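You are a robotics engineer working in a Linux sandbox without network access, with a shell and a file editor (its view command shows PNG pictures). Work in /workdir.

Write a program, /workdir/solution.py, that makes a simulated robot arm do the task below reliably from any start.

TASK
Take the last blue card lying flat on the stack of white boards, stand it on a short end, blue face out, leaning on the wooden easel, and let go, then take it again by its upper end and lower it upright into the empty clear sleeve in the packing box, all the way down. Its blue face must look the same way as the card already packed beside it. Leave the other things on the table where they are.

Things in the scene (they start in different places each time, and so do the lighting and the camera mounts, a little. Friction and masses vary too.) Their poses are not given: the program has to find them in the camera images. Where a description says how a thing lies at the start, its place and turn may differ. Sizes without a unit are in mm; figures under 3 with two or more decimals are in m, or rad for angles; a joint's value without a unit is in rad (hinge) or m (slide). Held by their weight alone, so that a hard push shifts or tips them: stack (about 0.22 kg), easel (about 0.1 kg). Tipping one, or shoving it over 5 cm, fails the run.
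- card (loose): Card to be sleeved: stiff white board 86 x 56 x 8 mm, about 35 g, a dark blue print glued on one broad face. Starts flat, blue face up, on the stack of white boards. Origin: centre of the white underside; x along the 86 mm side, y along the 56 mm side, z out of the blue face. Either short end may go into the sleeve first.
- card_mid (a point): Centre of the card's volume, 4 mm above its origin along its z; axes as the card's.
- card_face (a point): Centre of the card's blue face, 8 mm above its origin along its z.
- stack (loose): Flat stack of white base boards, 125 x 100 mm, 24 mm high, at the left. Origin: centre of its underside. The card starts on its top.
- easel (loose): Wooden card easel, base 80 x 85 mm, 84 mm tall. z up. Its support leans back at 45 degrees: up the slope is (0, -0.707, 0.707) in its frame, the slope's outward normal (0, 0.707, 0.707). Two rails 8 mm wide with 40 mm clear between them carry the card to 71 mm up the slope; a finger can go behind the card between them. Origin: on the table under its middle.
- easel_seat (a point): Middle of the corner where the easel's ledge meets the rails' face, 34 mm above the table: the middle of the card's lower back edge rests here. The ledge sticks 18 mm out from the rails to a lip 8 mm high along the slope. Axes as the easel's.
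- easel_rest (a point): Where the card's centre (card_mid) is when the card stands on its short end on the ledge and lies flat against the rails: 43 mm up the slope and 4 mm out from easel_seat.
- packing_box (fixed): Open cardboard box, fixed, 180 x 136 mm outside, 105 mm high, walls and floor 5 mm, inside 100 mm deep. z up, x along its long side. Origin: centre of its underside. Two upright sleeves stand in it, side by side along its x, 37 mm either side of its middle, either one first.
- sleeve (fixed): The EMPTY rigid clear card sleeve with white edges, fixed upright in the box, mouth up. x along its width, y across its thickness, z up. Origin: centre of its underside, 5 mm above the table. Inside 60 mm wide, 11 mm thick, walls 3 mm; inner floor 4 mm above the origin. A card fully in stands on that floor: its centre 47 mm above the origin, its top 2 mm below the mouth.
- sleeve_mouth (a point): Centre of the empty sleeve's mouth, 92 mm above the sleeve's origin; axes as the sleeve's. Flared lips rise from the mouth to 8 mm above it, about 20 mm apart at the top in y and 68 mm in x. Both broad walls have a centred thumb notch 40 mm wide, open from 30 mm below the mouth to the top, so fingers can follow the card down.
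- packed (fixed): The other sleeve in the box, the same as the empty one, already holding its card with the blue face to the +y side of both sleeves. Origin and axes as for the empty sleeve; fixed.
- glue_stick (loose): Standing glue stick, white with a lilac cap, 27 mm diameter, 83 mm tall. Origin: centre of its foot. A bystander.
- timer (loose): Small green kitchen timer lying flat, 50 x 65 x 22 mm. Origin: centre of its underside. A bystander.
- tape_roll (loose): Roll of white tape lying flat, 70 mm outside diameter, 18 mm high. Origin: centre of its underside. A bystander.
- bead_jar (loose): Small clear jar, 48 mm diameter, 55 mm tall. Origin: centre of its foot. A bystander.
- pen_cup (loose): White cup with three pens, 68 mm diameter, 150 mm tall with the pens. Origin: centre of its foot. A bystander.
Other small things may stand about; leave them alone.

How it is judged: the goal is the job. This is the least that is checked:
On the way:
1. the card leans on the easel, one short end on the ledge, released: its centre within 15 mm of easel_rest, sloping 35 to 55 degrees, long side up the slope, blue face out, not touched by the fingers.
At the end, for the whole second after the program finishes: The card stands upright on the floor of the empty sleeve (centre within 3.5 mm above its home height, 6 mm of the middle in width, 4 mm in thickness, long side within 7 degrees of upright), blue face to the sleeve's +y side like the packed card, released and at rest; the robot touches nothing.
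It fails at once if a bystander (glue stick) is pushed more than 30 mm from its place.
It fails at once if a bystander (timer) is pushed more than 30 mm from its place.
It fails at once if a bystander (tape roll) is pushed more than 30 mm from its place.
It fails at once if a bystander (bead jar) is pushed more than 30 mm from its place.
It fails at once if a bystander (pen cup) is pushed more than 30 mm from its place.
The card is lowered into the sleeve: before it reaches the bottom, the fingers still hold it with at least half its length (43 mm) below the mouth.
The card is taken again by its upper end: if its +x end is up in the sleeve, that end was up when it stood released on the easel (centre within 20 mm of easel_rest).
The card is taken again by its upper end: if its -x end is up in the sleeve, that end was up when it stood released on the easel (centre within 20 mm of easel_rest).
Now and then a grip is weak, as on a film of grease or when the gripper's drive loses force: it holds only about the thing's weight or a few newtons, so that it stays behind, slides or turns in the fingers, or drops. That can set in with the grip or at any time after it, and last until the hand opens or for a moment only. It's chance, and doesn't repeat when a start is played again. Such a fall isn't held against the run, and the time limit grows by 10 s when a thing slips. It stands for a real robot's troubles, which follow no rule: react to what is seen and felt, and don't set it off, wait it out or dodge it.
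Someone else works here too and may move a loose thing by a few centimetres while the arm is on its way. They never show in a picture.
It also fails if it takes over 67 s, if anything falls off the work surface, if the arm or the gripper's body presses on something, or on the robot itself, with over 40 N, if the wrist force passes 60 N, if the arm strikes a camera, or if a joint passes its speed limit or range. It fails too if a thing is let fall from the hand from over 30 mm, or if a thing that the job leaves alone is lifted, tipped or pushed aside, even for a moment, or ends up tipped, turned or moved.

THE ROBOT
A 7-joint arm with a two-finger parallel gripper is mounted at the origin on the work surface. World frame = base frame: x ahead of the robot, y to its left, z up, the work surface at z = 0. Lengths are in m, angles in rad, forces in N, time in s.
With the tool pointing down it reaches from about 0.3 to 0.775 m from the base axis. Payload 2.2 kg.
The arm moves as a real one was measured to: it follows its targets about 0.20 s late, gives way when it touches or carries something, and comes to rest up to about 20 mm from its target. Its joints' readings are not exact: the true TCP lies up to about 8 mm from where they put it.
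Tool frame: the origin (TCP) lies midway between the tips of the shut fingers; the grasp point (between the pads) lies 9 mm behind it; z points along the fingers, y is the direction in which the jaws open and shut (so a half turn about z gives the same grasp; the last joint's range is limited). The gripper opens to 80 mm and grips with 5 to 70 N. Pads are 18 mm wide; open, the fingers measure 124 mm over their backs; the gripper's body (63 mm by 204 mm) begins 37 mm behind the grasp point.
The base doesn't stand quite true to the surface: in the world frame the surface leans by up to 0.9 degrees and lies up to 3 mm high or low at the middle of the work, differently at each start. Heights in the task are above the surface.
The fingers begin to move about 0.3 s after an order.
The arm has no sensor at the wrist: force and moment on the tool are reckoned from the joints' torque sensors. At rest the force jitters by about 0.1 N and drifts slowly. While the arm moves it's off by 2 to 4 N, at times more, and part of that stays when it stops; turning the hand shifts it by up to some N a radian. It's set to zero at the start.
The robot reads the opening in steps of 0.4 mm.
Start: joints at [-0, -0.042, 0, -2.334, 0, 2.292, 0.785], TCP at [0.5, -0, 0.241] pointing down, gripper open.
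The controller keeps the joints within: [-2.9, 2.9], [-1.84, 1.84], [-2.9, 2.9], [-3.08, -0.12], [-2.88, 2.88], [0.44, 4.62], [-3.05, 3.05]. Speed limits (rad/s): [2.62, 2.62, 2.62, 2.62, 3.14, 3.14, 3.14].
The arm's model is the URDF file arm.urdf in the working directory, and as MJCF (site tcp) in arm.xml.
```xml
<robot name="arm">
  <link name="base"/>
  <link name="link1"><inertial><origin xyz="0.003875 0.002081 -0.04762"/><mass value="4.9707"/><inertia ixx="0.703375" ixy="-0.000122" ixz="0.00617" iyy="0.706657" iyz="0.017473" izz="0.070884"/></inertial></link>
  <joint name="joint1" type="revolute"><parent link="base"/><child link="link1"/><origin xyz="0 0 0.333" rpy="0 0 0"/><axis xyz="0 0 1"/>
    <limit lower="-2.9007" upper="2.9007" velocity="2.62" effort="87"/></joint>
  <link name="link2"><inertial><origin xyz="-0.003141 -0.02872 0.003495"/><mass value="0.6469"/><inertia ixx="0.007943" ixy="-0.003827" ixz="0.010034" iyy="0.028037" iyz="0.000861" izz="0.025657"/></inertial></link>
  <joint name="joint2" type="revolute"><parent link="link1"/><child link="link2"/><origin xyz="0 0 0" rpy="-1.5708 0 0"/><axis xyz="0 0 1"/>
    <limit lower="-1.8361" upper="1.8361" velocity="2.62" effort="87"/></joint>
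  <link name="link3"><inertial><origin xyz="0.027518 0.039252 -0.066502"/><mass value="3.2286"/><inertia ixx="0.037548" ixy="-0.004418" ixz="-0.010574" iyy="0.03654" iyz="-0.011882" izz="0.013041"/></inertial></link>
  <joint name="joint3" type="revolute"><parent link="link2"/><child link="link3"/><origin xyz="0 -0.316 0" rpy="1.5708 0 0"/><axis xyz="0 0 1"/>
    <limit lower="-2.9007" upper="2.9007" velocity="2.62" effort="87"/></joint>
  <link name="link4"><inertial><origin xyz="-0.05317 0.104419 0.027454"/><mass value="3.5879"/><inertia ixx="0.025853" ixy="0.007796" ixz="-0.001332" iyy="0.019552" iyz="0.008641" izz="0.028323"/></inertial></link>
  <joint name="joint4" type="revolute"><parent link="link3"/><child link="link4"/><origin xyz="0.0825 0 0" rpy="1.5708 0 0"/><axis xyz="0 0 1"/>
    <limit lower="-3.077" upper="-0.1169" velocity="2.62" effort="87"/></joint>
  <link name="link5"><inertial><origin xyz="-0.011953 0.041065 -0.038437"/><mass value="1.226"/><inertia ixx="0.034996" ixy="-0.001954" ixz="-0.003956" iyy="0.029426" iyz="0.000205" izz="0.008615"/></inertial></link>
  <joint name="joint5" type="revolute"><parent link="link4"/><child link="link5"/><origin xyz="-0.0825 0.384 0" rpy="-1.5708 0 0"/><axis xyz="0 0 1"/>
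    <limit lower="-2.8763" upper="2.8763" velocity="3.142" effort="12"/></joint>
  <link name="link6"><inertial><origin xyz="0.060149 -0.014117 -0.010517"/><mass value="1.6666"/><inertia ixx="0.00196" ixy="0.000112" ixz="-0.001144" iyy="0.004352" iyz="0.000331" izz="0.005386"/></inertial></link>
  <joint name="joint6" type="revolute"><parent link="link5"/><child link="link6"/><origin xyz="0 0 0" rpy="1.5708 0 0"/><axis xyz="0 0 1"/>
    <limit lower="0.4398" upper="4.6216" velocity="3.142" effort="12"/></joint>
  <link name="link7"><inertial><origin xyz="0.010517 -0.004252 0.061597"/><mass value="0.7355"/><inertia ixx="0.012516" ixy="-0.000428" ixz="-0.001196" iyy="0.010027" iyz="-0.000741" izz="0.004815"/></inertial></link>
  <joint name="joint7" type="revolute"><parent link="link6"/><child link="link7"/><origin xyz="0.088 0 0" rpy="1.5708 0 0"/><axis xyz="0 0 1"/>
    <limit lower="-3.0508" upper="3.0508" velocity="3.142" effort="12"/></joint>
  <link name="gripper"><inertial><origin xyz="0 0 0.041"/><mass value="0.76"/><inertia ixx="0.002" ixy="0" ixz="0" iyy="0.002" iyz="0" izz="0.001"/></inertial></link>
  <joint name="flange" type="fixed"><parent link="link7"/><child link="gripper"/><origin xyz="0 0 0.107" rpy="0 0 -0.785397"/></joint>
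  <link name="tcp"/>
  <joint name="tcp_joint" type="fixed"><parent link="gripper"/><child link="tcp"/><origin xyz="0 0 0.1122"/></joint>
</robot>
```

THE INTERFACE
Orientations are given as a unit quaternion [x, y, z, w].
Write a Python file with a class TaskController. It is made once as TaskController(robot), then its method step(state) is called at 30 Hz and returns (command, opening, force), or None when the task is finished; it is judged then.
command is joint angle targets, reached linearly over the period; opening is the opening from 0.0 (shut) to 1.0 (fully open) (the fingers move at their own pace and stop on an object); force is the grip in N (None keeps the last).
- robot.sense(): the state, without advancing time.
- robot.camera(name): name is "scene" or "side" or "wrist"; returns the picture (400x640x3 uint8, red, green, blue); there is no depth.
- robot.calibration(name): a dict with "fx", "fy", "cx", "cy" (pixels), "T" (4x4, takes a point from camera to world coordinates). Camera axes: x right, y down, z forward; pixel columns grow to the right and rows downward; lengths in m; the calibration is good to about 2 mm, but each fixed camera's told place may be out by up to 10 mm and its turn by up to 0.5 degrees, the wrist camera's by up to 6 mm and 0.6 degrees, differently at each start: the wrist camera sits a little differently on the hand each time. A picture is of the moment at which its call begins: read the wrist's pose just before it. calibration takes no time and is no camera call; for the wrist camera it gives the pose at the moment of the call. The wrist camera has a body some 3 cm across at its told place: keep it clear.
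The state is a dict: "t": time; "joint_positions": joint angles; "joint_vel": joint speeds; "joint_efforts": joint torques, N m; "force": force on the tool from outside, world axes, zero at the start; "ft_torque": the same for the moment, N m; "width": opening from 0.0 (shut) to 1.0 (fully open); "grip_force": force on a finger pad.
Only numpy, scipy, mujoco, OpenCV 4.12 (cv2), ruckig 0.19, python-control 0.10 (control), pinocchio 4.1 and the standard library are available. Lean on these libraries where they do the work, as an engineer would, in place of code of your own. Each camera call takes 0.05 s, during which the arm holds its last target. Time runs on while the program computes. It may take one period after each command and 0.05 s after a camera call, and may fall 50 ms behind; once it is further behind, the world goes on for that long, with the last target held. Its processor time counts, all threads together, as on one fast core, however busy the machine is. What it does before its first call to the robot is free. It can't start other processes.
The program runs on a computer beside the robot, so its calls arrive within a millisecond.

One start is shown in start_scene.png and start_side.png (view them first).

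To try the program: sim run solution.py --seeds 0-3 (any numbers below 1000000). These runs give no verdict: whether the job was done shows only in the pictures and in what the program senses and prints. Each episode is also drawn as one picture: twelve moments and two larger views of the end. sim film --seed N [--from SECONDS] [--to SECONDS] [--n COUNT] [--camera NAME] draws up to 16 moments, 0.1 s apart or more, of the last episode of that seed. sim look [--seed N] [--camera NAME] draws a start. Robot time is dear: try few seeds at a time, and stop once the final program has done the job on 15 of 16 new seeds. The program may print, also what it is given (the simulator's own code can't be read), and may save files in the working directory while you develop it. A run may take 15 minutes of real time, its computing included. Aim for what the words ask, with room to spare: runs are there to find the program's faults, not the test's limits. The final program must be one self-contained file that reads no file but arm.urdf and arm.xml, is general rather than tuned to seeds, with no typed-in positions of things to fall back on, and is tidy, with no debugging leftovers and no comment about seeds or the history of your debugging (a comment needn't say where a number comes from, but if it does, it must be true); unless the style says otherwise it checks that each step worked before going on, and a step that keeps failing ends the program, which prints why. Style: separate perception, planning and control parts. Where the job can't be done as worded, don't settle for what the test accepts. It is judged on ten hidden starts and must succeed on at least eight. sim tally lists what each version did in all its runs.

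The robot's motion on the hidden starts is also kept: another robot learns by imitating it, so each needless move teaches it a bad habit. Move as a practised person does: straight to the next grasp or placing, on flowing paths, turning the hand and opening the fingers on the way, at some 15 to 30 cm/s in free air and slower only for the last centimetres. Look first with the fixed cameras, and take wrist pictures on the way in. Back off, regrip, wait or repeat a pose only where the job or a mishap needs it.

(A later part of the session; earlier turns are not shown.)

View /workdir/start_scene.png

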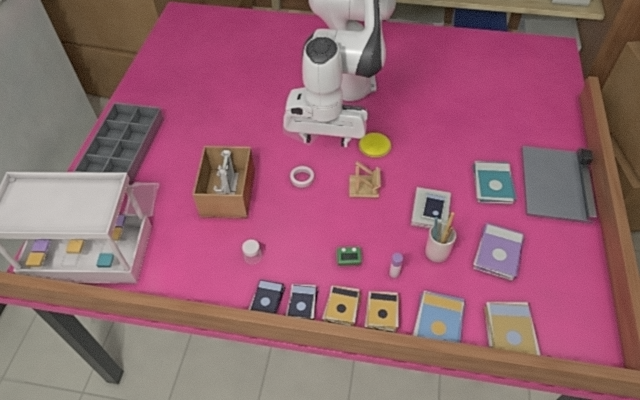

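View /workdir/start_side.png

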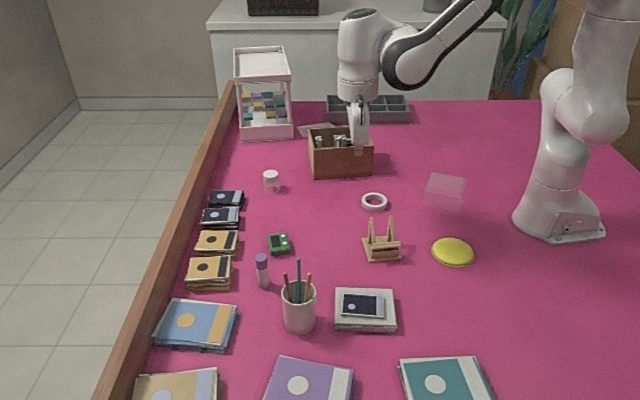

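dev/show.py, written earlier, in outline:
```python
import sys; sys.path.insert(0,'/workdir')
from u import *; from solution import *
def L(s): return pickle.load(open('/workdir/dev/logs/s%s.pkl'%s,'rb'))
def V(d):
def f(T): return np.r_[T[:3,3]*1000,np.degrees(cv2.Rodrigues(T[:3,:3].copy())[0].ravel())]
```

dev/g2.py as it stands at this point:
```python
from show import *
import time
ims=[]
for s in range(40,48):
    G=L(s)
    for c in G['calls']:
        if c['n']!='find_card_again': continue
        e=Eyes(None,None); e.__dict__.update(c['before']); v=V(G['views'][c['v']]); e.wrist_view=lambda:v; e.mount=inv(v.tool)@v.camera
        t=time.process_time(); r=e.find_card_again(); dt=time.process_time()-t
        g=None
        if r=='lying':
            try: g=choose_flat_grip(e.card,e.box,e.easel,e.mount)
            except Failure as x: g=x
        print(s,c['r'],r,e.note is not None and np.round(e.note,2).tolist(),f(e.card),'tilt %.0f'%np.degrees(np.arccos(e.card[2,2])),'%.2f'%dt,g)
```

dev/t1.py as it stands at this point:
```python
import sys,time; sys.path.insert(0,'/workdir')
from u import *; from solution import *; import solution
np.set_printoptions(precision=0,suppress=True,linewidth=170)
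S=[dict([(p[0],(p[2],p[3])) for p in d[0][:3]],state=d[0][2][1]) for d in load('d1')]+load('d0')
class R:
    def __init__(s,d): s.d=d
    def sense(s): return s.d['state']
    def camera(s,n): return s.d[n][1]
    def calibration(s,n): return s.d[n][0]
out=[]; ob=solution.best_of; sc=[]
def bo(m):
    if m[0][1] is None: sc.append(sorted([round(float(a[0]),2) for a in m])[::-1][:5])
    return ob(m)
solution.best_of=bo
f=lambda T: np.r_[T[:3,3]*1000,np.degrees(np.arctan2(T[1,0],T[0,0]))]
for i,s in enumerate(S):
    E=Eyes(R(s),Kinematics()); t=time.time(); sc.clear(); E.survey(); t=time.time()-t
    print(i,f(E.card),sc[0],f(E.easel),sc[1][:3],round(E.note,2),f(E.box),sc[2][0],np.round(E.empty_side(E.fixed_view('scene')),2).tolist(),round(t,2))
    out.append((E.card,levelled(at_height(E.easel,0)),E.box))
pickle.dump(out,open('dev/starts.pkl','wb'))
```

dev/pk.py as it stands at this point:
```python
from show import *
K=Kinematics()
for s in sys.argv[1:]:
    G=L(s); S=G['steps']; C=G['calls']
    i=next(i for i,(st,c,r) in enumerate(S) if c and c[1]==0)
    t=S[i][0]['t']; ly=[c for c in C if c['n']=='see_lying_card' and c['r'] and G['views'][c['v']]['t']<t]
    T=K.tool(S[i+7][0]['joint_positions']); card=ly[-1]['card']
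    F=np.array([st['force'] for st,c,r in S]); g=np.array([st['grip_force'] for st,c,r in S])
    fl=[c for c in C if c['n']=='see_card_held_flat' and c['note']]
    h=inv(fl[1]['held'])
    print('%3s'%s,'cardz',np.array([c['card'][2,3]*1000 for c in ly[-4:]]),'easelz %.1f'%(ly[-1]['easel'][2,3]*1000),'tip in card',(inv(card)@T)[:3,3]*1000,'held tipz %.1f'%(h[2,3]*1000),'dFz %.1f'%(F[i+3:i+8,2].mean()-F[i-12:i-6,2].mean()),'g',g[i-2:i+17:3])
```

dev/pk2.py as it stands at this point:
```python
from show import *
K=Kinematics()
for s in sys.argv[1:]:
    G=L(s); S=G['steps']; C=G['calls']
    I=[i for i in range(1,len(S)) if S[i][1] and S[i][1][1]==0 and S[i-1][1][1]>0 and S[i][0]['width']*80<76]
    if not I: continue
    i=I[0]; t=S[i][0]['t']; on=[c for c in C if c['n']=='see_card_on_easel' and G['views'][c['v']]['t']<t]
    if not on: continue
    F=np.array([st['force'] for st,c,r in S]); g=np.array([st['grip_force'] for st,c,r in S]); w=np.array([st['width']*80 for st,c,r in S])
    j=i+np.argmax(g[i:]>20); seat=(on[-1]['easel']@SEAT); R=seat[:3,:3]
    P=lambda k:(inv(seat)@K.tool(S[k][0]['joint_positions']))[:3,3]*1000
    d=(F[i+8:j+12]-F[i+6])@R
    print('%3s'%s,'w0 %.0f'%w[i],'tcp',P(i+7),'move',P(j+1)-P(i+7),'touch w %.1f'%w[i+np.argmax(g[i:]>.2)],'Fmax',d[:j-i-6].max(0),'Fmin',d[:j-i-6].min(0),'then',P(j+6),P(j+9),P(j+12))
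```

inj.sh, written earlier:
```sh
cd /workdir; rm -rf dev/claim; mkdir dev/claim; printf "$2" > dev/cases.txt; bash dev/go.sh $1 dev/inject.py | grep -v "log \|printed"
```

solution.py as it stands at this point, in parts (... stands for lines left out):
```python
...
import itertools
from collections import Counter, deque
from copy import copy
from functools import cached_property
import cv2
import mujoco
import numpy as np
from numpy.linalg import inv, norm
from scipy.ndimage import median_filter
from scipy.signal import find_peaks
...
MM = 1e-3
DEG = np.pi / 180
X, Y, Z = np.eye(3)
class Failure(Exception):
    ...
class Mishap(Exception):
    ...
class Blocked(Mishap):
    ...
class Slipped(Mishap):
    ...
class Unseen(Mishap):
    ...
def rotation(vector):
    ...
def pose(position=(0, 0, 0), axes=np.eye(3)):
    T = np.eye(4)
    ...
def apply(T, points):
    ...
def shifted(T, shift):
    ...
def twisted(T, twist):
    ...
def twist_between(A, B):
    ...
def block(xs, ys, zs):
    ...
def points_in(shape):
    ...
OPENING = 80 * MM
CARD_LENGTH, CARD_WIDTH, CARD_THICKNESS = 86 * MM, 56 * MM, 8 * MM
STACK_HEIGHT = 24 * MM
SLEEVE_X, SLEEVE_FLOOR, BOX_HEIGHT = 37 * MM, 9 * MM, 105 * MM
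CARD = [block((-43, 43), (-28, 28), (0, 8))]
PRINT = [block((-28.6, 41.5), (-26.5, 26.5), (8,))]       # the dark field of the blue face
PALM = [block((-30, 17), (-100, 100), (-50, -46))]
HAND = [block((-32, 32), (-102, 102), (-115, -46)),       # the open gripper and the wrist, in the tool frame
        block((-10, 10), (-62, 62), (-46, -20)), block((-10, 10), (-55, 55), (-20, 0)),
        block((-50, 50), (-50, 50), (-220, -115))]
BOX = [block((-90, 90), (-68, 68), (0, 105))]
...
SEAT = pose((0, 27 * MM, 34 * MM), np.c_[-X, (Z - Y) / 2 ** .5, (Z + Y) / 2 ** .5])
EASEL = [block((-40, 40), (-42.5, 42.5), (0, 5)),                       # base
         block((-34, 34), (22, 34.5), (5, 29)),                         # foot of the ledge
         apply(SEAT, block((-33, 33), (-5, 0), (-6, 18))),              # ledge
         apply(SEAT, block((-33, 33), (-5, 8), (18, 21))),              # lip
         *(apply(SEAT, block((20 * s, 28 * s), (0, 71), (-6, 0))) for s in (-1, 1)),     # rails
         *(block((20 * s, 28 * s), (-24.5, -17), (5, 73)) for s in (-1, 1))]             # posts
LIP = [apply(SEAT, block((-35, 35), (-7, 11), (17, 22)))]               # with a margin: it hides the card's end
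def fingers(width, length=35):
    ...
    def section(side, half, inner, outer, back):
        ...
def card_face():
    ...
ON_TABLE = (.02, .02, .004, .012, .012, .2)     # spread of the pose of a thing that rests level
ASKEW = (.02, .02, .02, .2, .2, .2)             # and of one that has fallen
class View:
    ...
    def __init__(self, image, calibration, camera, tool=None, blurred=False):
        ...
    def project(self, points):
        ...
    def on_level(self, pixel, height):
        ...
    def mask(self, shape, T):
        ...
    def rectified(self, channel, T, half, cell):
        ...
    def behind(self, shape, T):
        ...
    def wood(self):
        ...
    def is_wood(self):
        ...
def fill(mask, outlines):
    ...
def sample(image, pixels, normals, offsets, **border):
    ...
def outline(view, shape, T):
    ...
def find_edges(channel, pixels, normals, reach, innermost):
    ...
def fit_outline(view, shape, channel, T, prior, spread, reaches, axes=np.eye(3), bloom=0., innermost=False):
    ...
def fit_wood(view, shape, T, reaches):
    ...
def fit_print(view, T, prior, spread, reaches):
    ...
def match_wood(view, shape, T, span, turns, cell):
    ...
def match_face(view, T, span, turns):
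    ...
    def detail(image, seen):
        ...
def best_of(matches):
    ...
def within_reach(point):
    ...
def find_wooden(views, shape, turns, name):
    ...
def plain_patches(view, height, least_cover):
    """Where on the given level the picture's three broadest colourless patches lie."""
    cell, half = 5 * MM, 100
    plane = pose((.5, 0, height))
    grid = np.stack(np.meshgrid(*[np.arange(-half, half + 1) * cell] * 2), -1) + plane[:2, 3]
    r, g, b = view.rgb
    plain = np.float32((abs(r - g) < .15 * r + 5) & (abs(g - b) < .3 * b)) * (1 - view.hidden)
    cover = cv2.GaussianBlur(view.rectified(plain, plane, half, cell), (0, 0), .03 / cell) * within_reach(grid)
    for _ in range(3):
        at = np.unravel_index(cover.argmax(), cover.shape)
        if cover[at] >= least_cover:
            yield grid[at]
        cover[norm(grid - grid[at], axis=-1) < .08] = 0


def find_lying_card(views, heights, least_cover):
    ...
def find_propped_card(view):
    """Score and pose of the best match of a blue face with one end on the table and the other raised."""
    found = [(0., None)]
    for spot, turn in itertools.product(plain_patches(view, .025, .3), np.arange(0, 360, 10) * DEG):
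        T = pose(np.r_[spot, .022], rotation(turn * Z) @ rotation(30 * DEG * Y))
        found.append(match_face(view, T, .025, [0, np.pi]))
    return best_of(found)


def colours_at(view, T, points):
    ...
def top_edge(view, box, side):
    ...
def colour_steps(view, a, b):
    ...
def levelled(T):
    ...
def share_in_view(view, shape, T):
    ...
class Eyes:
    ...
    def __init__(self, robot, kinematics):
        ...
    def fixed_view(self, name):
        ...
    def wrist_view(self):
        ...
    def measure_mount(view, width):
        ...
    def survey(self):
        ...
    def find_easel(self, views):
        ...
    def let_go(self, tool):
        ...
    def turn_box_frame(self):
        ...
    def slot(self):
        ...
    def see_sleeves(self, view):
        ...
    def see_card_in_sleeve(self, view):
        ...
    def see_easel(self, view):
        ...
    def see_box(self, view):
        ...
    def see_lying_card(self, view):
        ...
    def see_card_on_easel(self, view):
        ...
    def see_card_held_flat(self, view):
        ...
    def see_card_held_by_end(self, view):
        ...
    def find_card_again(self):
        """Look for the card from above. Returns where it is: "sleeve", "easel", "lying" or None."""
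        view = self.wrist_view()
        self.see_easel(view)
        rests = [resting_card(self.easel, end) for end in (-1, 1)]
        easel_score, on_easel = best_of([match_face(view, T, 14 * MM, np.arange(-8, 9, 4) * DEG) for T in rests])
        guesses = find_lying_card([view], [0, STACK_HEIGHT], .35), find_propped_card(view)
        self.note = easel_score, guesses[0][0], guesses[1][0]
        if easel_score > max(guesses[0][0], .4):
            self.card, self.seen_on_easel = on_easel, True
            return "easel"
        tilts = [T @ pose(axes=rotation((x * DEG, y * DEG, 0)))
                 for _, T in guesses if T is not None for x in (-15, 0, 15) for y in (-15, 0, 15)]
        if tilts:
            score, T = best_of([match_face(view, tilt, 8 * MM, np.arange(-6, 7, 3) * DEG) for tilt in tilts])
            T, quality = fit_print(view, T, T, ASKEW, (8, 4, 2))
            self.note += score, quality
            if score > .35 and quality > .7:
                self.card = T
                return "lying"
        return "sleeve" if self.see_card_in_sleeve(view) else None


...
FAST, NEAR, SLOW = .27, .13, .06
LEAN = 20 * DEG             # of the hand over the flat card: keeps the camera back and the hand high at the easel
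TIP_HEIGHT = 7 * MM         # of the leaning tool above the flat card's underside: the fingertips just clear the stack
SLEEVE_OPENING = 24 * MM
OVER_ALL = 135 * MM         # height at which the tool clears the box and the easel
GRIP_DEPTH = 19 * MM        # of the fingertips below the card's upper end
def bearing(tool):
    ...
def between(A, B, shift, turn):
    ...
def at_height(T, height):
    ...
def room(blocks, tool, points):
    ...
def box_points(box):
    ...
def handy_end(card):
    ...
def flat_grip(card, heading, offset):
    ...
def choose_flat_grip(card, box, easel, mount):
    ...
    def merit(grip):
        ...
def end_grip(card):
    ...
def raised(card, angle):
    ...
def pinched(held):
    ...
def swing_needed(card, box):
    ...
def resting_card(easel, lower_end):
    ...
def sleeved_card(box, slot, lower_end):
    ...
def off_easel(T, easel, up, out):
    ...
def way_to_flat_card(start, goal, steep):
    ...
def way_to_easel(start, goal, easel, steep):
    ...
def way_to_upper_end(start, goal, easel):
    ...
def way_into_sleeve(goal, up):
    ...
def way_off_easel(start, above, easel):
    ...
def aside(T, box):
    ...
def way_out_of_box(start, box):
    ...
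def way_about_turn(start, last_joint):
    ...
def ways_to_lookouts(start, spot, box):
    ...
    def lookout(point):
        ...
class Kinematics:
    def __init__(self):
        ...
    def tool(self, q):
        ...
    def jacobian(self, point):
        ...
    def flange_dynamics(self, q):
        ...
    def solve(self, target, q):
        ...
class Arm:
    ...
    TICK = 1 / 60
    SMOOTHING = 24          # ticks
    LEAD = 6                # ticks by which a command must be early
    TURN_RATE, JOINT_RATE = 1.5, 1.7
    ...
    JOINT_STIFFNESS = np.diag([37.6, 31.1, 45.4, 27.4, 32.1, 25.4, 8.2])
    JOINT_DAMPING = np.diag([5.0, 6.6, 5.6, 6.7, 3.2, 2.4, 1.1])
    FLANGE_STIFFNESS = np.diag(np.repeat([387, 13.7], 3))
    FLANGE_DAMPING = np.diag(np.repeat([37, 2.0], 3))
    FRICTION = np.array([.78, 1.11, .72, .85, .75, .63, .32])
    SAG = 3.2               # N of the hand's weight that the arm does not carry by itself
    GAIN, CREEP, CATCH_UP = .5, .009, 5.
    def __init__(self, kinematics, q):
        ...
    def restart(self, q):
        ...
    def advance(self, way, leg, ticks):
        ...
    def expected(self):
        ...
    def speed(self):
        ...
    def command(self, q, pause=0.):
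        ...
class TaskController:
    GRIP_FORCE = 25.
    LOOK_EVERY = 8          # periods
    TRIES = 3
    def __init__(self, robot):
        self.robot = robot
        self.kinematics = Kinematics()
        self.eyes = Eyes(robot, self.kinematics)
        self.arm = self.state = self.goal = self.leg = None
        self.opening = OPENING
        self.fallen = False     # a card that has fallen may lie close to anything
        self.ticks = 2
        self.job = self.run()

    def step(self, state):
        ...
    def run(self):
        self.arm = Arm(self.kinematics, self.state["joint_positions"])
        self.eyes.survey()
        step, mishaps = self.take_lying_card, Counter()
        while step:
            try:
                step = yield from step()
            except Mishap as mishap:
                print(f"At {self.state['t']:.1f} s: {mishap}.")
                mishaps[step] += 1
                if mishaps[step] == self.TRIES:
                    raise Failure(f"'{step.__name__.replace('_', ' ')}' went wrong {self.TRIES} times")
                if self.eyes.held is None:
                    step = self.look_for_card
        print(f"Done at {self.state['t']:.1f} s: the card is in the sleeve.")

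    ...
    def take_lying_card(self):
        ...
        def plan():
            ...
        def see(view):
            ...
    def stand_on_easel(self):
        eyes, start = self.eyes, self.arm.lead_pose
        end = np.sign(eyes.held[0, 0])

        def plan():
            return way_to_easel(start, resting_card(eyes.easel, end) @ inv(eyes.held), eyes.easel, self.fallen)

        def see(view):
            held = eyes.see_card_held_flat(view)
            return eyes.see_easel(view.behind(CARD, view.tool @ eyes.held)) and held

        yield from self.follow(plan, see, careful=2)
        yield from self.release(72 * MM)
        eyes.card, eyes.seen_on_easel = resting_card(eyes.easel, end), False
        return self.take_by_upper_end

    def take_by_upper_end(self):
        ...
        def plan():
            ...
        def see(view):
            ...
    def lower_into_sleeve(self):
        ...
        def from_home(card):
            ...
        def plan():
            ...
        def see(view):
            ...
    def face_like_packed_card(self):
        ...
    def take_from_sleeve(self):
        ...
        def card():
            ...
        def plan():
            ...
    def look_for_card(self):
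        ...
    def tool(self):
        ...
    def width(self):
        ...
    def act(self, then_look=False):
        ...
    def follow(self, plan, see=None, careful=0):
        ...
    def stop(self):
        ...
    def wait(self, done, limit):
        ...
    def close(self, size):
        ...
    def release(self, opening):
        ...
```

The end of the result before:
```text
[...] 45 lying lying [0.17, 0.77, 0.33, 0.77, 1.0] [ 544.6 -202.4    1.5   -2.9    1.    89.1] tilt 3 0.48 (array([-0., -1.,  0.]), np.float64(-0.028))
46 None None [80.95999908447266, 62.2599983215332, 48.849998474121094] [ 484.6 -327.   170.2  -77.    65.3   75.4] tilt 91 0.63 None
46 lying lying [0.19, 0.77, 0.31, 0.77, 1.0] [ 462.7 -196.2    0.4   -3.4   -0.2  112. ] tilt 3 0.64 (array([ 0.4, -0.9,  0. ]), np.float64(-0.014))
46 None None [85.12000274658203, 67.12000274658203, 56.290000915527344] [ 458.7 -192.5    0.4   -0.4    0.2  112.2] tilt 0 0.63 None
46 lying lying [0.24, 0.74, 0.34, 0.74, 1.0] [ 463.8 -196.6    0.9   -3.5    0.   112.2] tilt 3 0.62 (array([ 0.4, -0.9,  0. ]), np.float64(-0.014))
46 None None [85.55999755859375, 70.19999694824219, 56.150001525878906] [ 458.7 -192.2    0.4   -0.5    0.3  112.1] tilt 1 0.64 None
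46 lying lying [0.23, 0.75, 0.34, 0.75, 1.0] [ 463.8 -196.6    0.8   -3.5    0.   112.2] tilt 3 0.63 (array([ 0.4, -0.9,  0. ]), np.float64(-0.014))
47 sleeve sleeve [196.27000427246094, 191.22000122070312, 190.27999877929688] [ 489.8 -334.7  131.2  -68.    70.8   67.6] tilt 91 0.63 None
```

```bash
cd /workdir && cat > dev/g3.py <<'E'
from show import *
ims=[]
for s in (41,45,46):
    G=L(s)
    for c in [c for c in G['calls'] if c['n']=='find_card_again'][:3 if s==41 else 1]:
        v=V(G['views'][c['v']]); im=v.image.copy()
        sp=list(plain_patches(v,.025,.1)); print(s,np.array(sp)*1000,len(list(plain_patches(v,.025,.3))))
        for p in sp: cv2.circle(im,tuple(np.int32(v.project(np.r_[p,.025]))),5,(255,255,0),2)
        for (sc,T),col in zip((find_lying_card([v],[0,.024],.35),find_propped_card(v)),((0,0,255),(0,255,0))):
            if T is not None: draw(v,CARD,T,im,col); print('%.2f'%sc,f(T))
        ims.append(im)
save(ims,3)
E
OMP_NUM_THREADS=1 python dev/g3.py
```

View /workdir/dev/v.png

```text
41 [[ 525.   45.]
 [ 560.  285.]
 [ 465. -310.]] 3
0.25 [517.5  35.2  24.    0.    0.  -94. ]
0.22 [ 454.2 -301.8   29.5    5.2   29.7  -19.5]
41 [[ 490. -285.]
 [ 420. -325.]
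 [ 520.   10.]] 3
0.27 [521.5 -17.1  24.    0.    0.    8. ]
0.29 [524.9  17.   25.5  26.1 -21.9  97.4]
41 [[555. 310.]
 [530.  50.]
 [335. 435.]] 3
0.34 [522.3  74.3   0.    0.    0.   -8. ]
0.22 [535.3  68.4  33.   20.9 -24.9  78. ]
45 [[ 550. -315.]
 [ 470. -330.]
 [ 545. -235.]] 3
0.39 [ 631.7 -304.2   24.     0.     0.    88. ]
0.31 [ 545.4 -220.    13.5  -26.1   21.9   97.4]
46 [[ 510. -335.]
 [ 510. -415.]
 [ 470.  145.]] 3
0.22 [ 546.3 -339.9    0.     0.     0.     8. ]
0.18 [ 491.  -346.2    9.5   41.5    7.3 -155.1]
```

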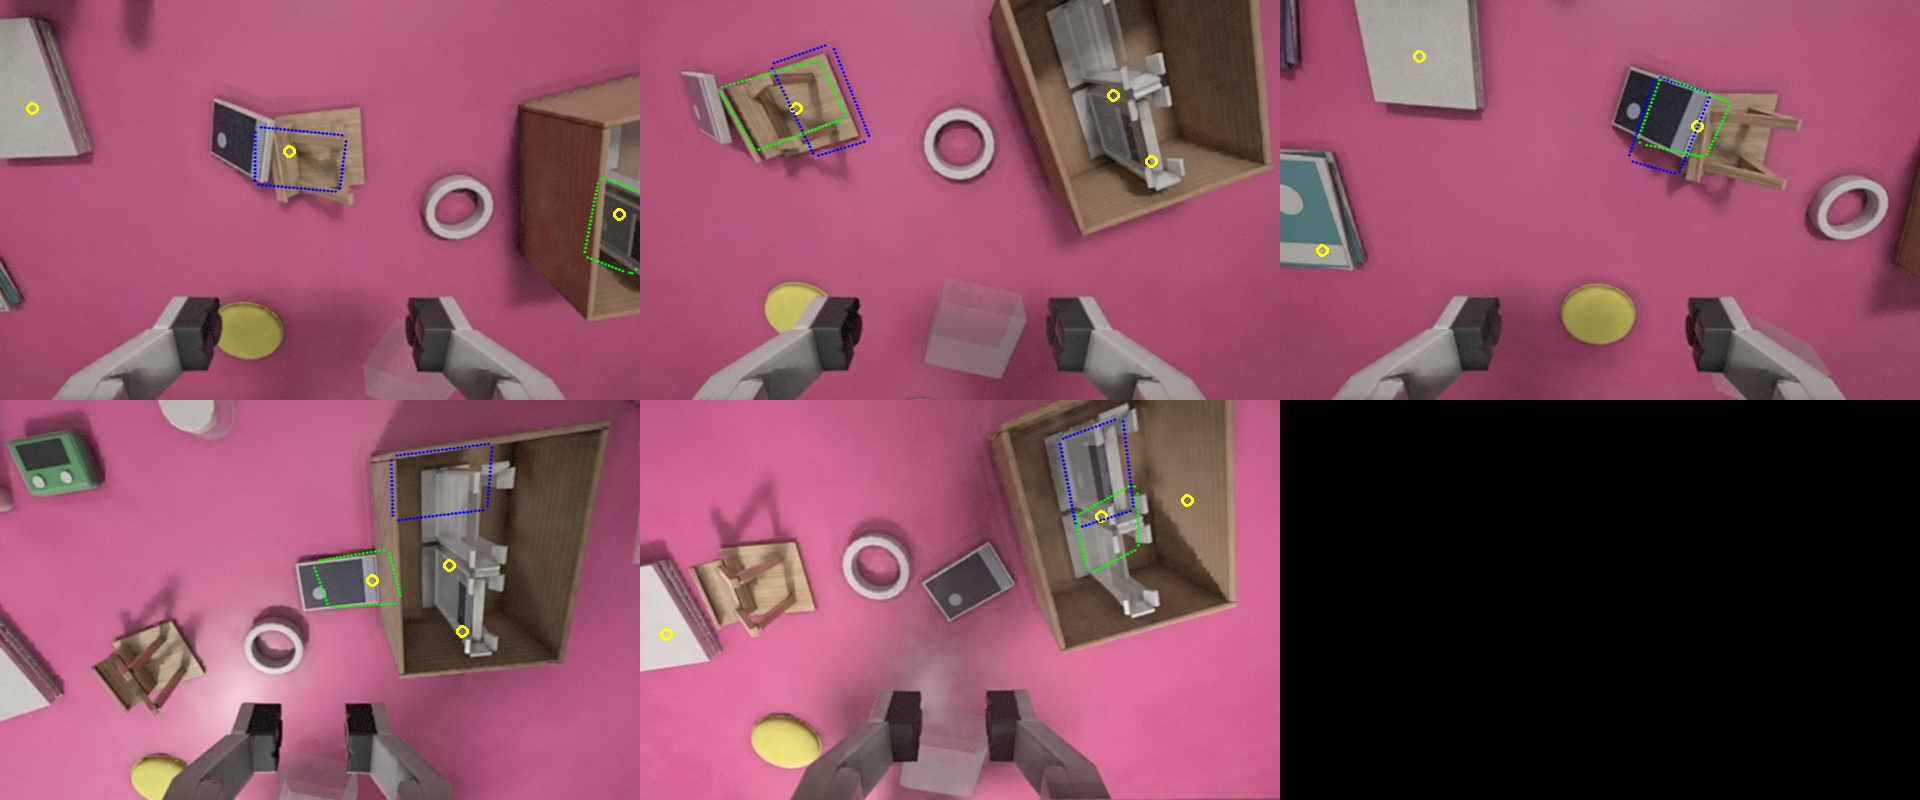

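```bash
cd /workdir && python - <<'E'
s=open('solution.py').read()
def R(a,b,n=1):
    global s
    assert s.count(a)==n,(a,s.count(a)); s=s.replace(a,b)
R("(abs(g - b) < .3 * b)) * (1 - view.hidden)","(abs(g - b) < .3 * b) & (view.is_wood < 0)) * (1 - view.hidden)")
R('''    for spot, turn in itertools.product(plain_patches(view, .025, .3), np.arange(0, 360, 10) * DEG):
        T = pose(np.r_[spot, .022], rotation(turn * Z) @ rotation(30 * DEG * Y))
        found.append(match_face(view, T, .025, [0, np.pi]))
''','''    for spot in plain_patches(view, .035, .3):
        for turn, tilt in itertools.product(np.arange(0, 360, 12) * DEG, (22 * DEG, 42 * DEG)):
            T = pose(np.r_[spot, CARD_LENGTH / 2 * np.sin(tilt)], rotation(turn * Z) @ rotation(tilt * Y))
            found.append(match_face(view, T, .025, [0, np.pi]))
''')
R("        guesses = find_lying_card([view], [0, STACK_HEIGHT], .35), find_propped_card(view)\n",
"        table = view.behind(BOX, self.box)\n        guesses = find_lying_card([table], [0, STACK_HEIGHT], .35), find_propped_card(table)\n")
open('solution.py','w').write(s)
E
sed -i 's/v=V(G\[.views.\]\[c\[.v.\]\]); im=/v=V(G["views"][c["v"]]).behind(BOX,c["box"]); im=/' dev/g3.py
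OMP_NUM_THREADS=1 python dev/g3.py; OMP_NUM_THREADS=1 python dev/g2.py | cut -c1-170; OMP_NUM_THREADS=1 python dev/t1.py | tail -34
```

```text
41 [[ 560.  285.]
 [ 535.   85.]
 [ 465. -135.]] 2
0.25 [532.6  81.8  24.    0.    0.   70. ]
0.55 [537.7  91.4  22.8 -30.7  34.1  79.9]
41 [[ 460. -135.]
 [ 530.   85.]
 [ 225. -185.]] 0
41 [[555. 310.]
 [535.  85.]
 [335. 435.]] 3
0.39 [540.   90.2   0.    0.    0.   82. ]
0.57 [540.1  90.7  28.1 -30.7  34.1  79.9]
45 [[ 550. -195.]
 [ 465.  210.]
 [ 480. -115.]] 2
0.74 [ 541.  -198.9    0.     0.     0.    88. ]
0.38 [ 546.3 -196.8   17.2   16.1  -17.9   82.9]
46 [[ 470.  145.]
 [ 470. -195.]
 [ 490. -115.]] 2
0.72 [ 460.9 -195.6    0.     0.     0.   112. ]
0.31 [ 465.  -186.5   20.1  -47.9   21.3  124.8]
40 lying lying [0.29, 0.67, 0.7, 0.76, 1.0] [517.4 278.8  19.8   0.8   2.9 -22.9] tilt 3 0.72 (array([ 0.9, -0.4, -0.1]), np.float64(0.0))
41 None lying [0.18, 0.25, 0.55, 0.66, 1.0] [536.8  91.3  22.4 -30.2  33.4  76.3] tilt 42 0.47 (array([ 0.1,  0.7, -0.7]), np.float64(0.0))
41 None None [79.30000305175781, 60.689998626708984, 45.959999084472656] [521.7  17.6 112.6 -38.2  33.4  92.3] tilt 45 0.03 None
41 None lying [0.2, 0.39, 0.57, 0.78, 1.0] [539.3  90.   25.  -30.   32.6  76.4] tilt 41 0.82 (array([ 0.1,  0.7, -0.7]), np.float64(0.0))
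42 lying lying [0.25, 0.76, 0.42, 0.76, 1.0] [473.  156.5  25.3  -2.9  -1.7  54.4] tilt 3 0.55 (array([0.6, 0.8, 0. ]), np.float64(0.0))
43 easel easel [0.55, 0.34, 0.37] [510.6  80.7  61.  -43.   29.9 103.5] tilt 45 0.43 None
43 easel easel [0.62, 0.24, 0.34] [512.3  79.   65.2 -43.1  30.2 103.2] tilt 45 0.77 None
44 None None [123.76000213623047, 97.54000091552734, 78.93000030517578] [ 603.  -173.   178.6  -57.1   76.3   56.9] tilt 90 0.29 None
44 None None False [ 603.  -173.   178.6  -57.1   76.3   56.9] tilt 90 0.77 None
45 None lying [0.04, 0.74, 0.38, 0.74, 1.0] [ 541.5 -199.5   -0.    -2.3   -0.6   88.7] tilt 2 0.54 (array([-0., -1.,  0.]), np.float64(-0.028))
45 lying lying [0.16, 0.76, 0.37, 0.76, 1.0] [ 543.8 -202.2    1.2   -2.9    1.1   89.2] tilt 3 0.53 (array([-0., -1.,  0.]), np.float64(-0.028))
45 None lying [0.04, 0.74, 0.38, 0.75, 1.0] [ 541.4 -199.5   -0.    -2.3   -0.6   88.6] tilt 2 0.58 (array([-0., -1.,  0.]), np.float64(-0.028))
45 lying lying [0.17, 0.77, 0.44, 0.77, 1.0] [ 544.5 -202.6    1.3   -2.8    1.2   89.1] tilt 3 0.49 (array([-0., -1.,  0.]), np.float64(-0.028))
45 None lying [0.05, 0.75, 0.38, 0.75, 1.0] [ 541.4 -199.5    0.    -2.3   -0.6   88.6] tilt 2 0.46 (array([-0., -1.,  0.]), np.float64(-0.028))
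45 lying lying [0.17, 0.77, 0.44, 0.77, 1.0] [ 544.6 -202.4    1.6   -2.8    1.    89.1] tilt 3 0.58 (array([-0., -1.,  0.]), np.float64(-0.028))
46 None lying [0.1, 0.72, 0.31, 0.72, 1.0] [ 459.6 -195.5   -3.2   -1.8   -0.7  111.5] tilt 2 0.55 (array([ 0.4, -0.9,  0. ]), np.float64(-0.028))
46 lying lying [0.19, 0.77, 0.35, 0.77, 1.0] [ 462.7 -196.2    0.4   -3.4   -0.2  112. ] tilt 3 0.51 (array([ 0.4, -0.9,  0. ]), np.float64(-0.014))
46 None lying [0.08, 0.71, 0.32, 0.71, 1.0] [ 459.6 -195.4   -3.2   -1.9   -0.7  111.5] tilt 2 0.53 (array([ 0.4, -0.9,  0. ]), np.float64(-0.014))
46 lying lying [0.24, 0.74, 0.33, 0.74, 1.0] [ 463.8 -196.6    0.9   -3.5    0.   112.2] tilt 3 0.53 (array([ 0.4, -0.9,  0. ]), np.float64(-0.014))
46 None lying [0.08, 0.71, 0.31, 0.71, 1.0] [ 459.6 -195.4   -3.1   -2.    -0.6  111.6] tilt 2 0.65 (array([ 0.4, -0.9,  0. ]), np.float64(-0.014))
46 lying lying [0.23, 0.75, 0.33, 0.75, 1.0] [ 463.8 -196.6    0.8   -3.5    0.   112.2] tilt 3 0.64 (array([ 0.4, -0.9,  0. ]), np.float64(-0.014))
47 sleeve sleeve [196.27000427246094, 191.22000122070312, 190.27999877929688] [ 489.8 -334.7  131.2  -68.    70.8   67.6] tilt 91 0.04 None
Traceback (most recent call last):
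  File "/workdir/dev/t1.py", line 18, in <module>
    print(i,f(E.card),sc[0],f(E.easel),sc[1][:3],round(E.note,2),f(E.box),sc[2][0],np.round(E.empty_side(E.fixed_view('scene')),2).tolist(),round(t,2))
                                                                                            ^^^^^^^^^^^^
AttributeError: 'Eyes' object has no attribute 'empty_side'
```

```bash
cd /workdir && cat dev/t1.py; python - <<'E'
s=open('solution.py').read()
def R(a,b,n=1):
    global s
    assert s.count(a)==n,(a,s.count(a)); s=s.replace(a,b)
R("            held = eyes.see_card_held_flat(view)\n","            held = eyes.see_card_held_flat(view) or retrying      # under glare, the last measure has to do\n")
R("        end = np.sign(eyes.held[0, 0])\n","        end, retrying = np.sign(eyes.held[0, 0]), self.mishaps[self.stand_on_easel] > 0\n")
R("        step, mishaps = self.take_lying_card, Counter()\n","        step = self.take_lying_card\n")
R("                mishaps[step] += 1\n                if mishaps[step]","                self.mishaps[step] += 1\n                if self.mishaps[step]")
R("        self.ticks = 2\n        self.job","        self.mishaps = Counter()\n        self.ticks = 2\n        self.job")
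open('solution.py','w').write(s)
E
```

```text
import sys,time; sys.path.insert(0,'/workdir')
from u import *; from solution import *; import solution
np.set_printoptions(precision=0,suppress=True,linewidth=170)
S=[dict([(p[0],(p[2],p[3])) for p in d[0][:3]],state=d[0][2][1]) for d in load('d1')]+load('d0')
class R:
    def __init__(s,d): s.d=d
    def sense(s): return s.d['state']
    def camera(s,n): return s.d[n][1]
    def calibration(s,n): return s.d[n][0]
out=[]; ob=solution.best_of; sc=[]
def bo(m):
    if m[0][1] is None: sc.append(sorted([round(float(a[0]),2) for a in m])[::-1][:5])
    return ob(m)
solution.best_of=bo
f=lambda T: np.r_[T[:3,3]*1000,np.degrees(np.arctan2(T[1,0],T[0,0]))]
for i,s in enumerate(S):
    E=Eyes(R(s),Kinematics()); t=time.time(); sc.clear(); E.survey(); t=time.time()-t
    print(i,f(E.card),sc[0],f(E.easel),sc[1][:3],round(E.note,2),f(E.box),sc[2][0],np.round(E.empty_side(E.fixed_view('scene')),2).tolist(),round(t,2))
    out.append((E.card,levelled(at_height(E.easel,0)),E.box))
pickle.dump(out,open('dev/starts.pkl','wb'))
```

```bash
cd /workdir && python - <<'E'
s=open('dev/t1.py').read()
s=s[:s.index('for i,s in enumerate')]+'''old=pickle.load(open('dev/starts.pkl','rb'))
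for i,s in enumerate(S):
    E=Eyes(R(s),Kinematics()); t=time.time(); sc.clear(); E.survey(); t=time.time()-t
    print(i,f(E.card)-f(old[i][0]),sc[0],round(t,2))
'''
open('dev/t1.py','w').write(s)
E
OMP_NUM_THREADS=1 python dev/t1.py; bash dev/inj.sh 41 '1 1.3 0.4'; bash dev/inj.sh 45 '2 1.1 0.4'; bash dev/inj.sh 46 '2 1.4 0.4'; OMP_NUM_THREADS=1 python dev/pk.py 41 45 46; OMP_NUM_THREADS=1 python dev/pk2.py 41 45 46
```

```text
0 [ 8. -7.  0.  4.] [0.64, 0.54, 0.39, 0.19, 0.12] 0.9
1 [ 0.  1.  0. -4.] [0.54, 0.46, 0.35, 0.18, 0.14] 0.63
2 [-0.  0.  0. -2.] [0.57, 0.2, 0.18, 0.17, 0.11] 0.49
3 [-1. -0.  0.  4.] [0.56, 0.44, 0.33, 0.2, 0.14] 0.54
4 [ 0. -0.  0. -2.] [0.76, 0.47, 0.29, 0.2, 0.18] 0.48
5 [-0. -1.  0.  4.] [0.58, 0.44, 0.38, 0.31, 0.18] 0.53
6 [0. 0. 0. 0.] [0.6, 0.39, 0.26, 0.15, 0.15] 0.5
7 [ 12.  -0.   0. 176.] [0.63, 0.57, 0.4, 0.21, 0.16] 0.59
8 [-0.  1.  0. -4.] [0.52, 0.38, 0.34, 0.28, 0.17] 0.48
9 [-0.  1.  0. -2.] [0.52, 0.36, 0.34, 0.19, 0.17] 0.49
10 [1. 0. 0. 0.] [0.68, 0.53, 0.27, 0.18, 0.16] 0.54
11 [ 10.  -7.   0. 184.] [0.46, 0.44, 0.33, 0.31, 0.19] 0.56
12 [-1. -0.  0.  4.] [0.55, 0.46, 0.3, 0.19, 0.14] 0.52
13 [-0. -0.  0. -0.] [0.62, 0.36, 0.19, 0.17, 0.12] 0.51
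14 [-0.  1.  0. -2.] [0.59, 0.51, 0.39, 0.17, 0.15] 0.5
15 [ 0. -1.  0.  4.] [0.72, 0.51, 0.36, 0.19, 0.17] 0.54
16 [  13.    3.    0. -178.] [0.43, 0.33, 0.19, 0.15, 0.15] 0.52
17 [9. 4. 0. 2.] [0.59, 0.58, 0.33, 0.19, 0.14] 0.53
18 [ 0. -0.  0. -2.] [0.61, 0.5, 0.21, 0.2, 0.12] 0.49
19 [-0.  1.  0. -4.] [0.38, 0.35, 0.22, 0.2, 0.19] 0.54
20 [-0.  0.  0. -2.] [0.55, 0.49, 0.36, 0.26, 0.17] 0.58
21 [  5.  -2.   0. 182.] [0.47, 0.35, 0.2, 0.13, 0.11] 0.54
22 [ 6. -9.  0.  6.] [0.59, 0.37, 0.32, 0.19, 0.15] 0.57
23 [-0.  1.  0. -4.] [0.54, 0.51, 0.36, 0.23, 0.16] 0.52
24 [-0. -0.  0. -0.] [0.61, 0.47, 0.34, 0.21, 0.13] 0.49
25 [0. 0. 0. 0.] [0.66, 0.52, 0.36, 0.22, 0.16] 0.52
26 [ 0. -1.  0.  2.] [0.52, 0.51, 0.2, 0.19, 0.18] 0.52
27 [-0. -0.  0.  4.] [0.6, 0.39, 0.32, 0.22, 0.18] 0.53
28 [0. 1. 0. 6.] [0.52, 0.36, 0.35, 0.21, 0.19] 0.53
29 [-9. 24.  0.  2.] [0.5, 0.39, 0.35, 0.19, 0.13] 0.54
30 [-0.  0.  0. -0.] [0.47, 0.46, 0.36, 0.17, 0.15] 0.48
31 [13. -1.  0.  6.] [0.59, 0.53, 0.33, 0.18, 0.18] 0.5
seed 41: ran (21.69 s, 1.02 s of it while the program computed)
  peaks (forces smoothed over 0.04 s; joint_speed as a share of its limit): {'wrist_N': 6.39, 'joint_speed': 0.6}; upsets: ['easel was moved 15 mm at 0.9 s']
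    inject 1 1.3 0.4
    At 5.4 s: the card slipped from the fingers.
    Done at 20.3 s: the card is in the sleeve.
1 run
seed 45: stopped at 37.10 s: the program stopped with an error, or used up its computing time (37.1 s, 1.58 s of it while the program computed)
  peaks (forces smoothed over 0.04 s; joint_speed as a share of its limit): {'wrist_N': 6.03, 'joint_speed': 0.61}
    Traceback (most recent call last):
      File "/workdir/dev/logged.py", line 1250, in step
        c=_TC2.step(s,st)
      File "/workdir/dev/logged.py", line 1242, in step
        pickle.dump(_LOG,open('/workdir/dev/logs/%s.pkl'%k,'wb')); return None
        ~~~~~~~~~~~^^^^^^^^^^^^^^^^^^^^^^^^^^^^^^^^^^^^^^^^^^^^^^
    OSError: [Errno 27] File too large
    inject 2 1.1 0.4
    At 11.7 s: the card slipped from the fingers.
    At 21.1 s: the target is out of sight.
    Done at 37.0 s: the card is in the sleeve.
1 run
seed 46: stopped at 26.58 s: the program stopped with an error, or used up its computing time (26.58 s, 0.9 s of it while the program computed)
  peaks (forces smoothed over 0.04 s; joint_speed as a share of its limit): {'wrist_N': 2.96, 'joint_speed': 0.6}
    Traceback (most recent call last):
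      File "/workdir/dev/logged.py", line 1250, in step
        c=_TC2.step(s,st)
      File "/workdir/dev/logged.py", line 1242, in step
        pickle.dump(_LOG,open('/workdir/dev/logs/%s.pkl'%k,'wb')); return None
        ~~~~~~~~~~~^^^^^^^^^^^^^^^^^^^^^^^^^^^^^^^^^^^^^^^^^^^^^^
    OSError: [Errno 27] File too large
    inject 2 1.4 0.4
    At 10.7 s: the card slipped from the fingers.
    Done at 26.5 s: the card is in the sleeve.
1 run
 41 cardz [24.  23.9 23.8 22.7] easelz 4.4 tip in card [-0.5 -0.2  7. ] held tipz 6.7 dFz 0.5 g [0. 0. 0. 0. 0. 0. 0.]
 41 w0 48 tcp [ 0.8 66.4  6.8] move [0.1 0.1 0.6] touch w 7.7 Fmax [0.3 2.1 2.6] Fmin [-0.6 -0.1  0.5] then [ 0.6 69.   8.3] [ 0.8 76.4 10.8] [ 1.1 92.2 15.6]
Traceback (most recent call last):
  File "/workdir/dev/pk.py", line 4, in <module>
    G=L(s); S=G['steps']; C=G['calls']
  File "/workdir/dev/show.py", line 4, in L
    def L(s): return pickle.load(open('/workdir/dev/logs/s%s.pkl'%s,'rb'))
                     ~~~~~~~~~~~^^^^^^^^^^^^^^^^^^^^^^^^^^^^^^^^^^^^^^^^^^
_pickle.UnpicklingError: pickle data was truncated
Traceback (most recent call last):
  File "/workdir/dev/pk2.py", line 4, in <module>
    G=L(s); S=G['steps']; C=G['calls']
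  File "/workdir/dev/show.py", line 4, in L
    def L(s): return pickle.load(open('/workdir/dev/logs/s%s.pkl'%s,'rb'))
                     ~~~~~~~~~~~^^^^^^^^^^^^^^^^^^^^^^^^^^^^^^^^^^^^^^^^^^
_pickle.UnpicklingError: pickle data was truncated
```

```bash
cd /workdir && python - <<'E'
s=open('dev/wrap.py').read()
s=s.replace("            pickle.dump(_LOG","            for d in _LOG['views']: d['image']=cv2.imencode('.png',d['image'])[1]; d['hidden']=cv2.imencode('.png',d['hidden'])[1]\n            pickle.dump(_LOG")
open('dev/wrap.py','w').write(s)
s=open('dev/show.py').read()
s=s.replace("def L(s): return pickle.load(open('/workdir/dev/logs/s%s.pkl'%s,'rb'))","""def L(s):
    G=pickle.load(open('/workdir/dev/logs/s%s.pkl'%s,'rb'))
    for d in G['views']:
        if d['image'].ndim<3: d['image']=cv2.imdecode(d['image'],-1); d['hidden']=cv2.imdecode(d['hidden'],-1)
    return G""")
open('dev/show.py','w').write(s)
E
sim film --seed 45 --from 14 --to 29 --n 16 --camera scene; python - <<'E'
import glob,os,shutil
shutil.copy(max(glob.glob('/workdir/pics/*'),key=os.path.getmtime),'/workdir/dev/b.png')
E
```

View /workdir/dev/b.png

```text
picture: /workdir/pics/part_42_45.png
```

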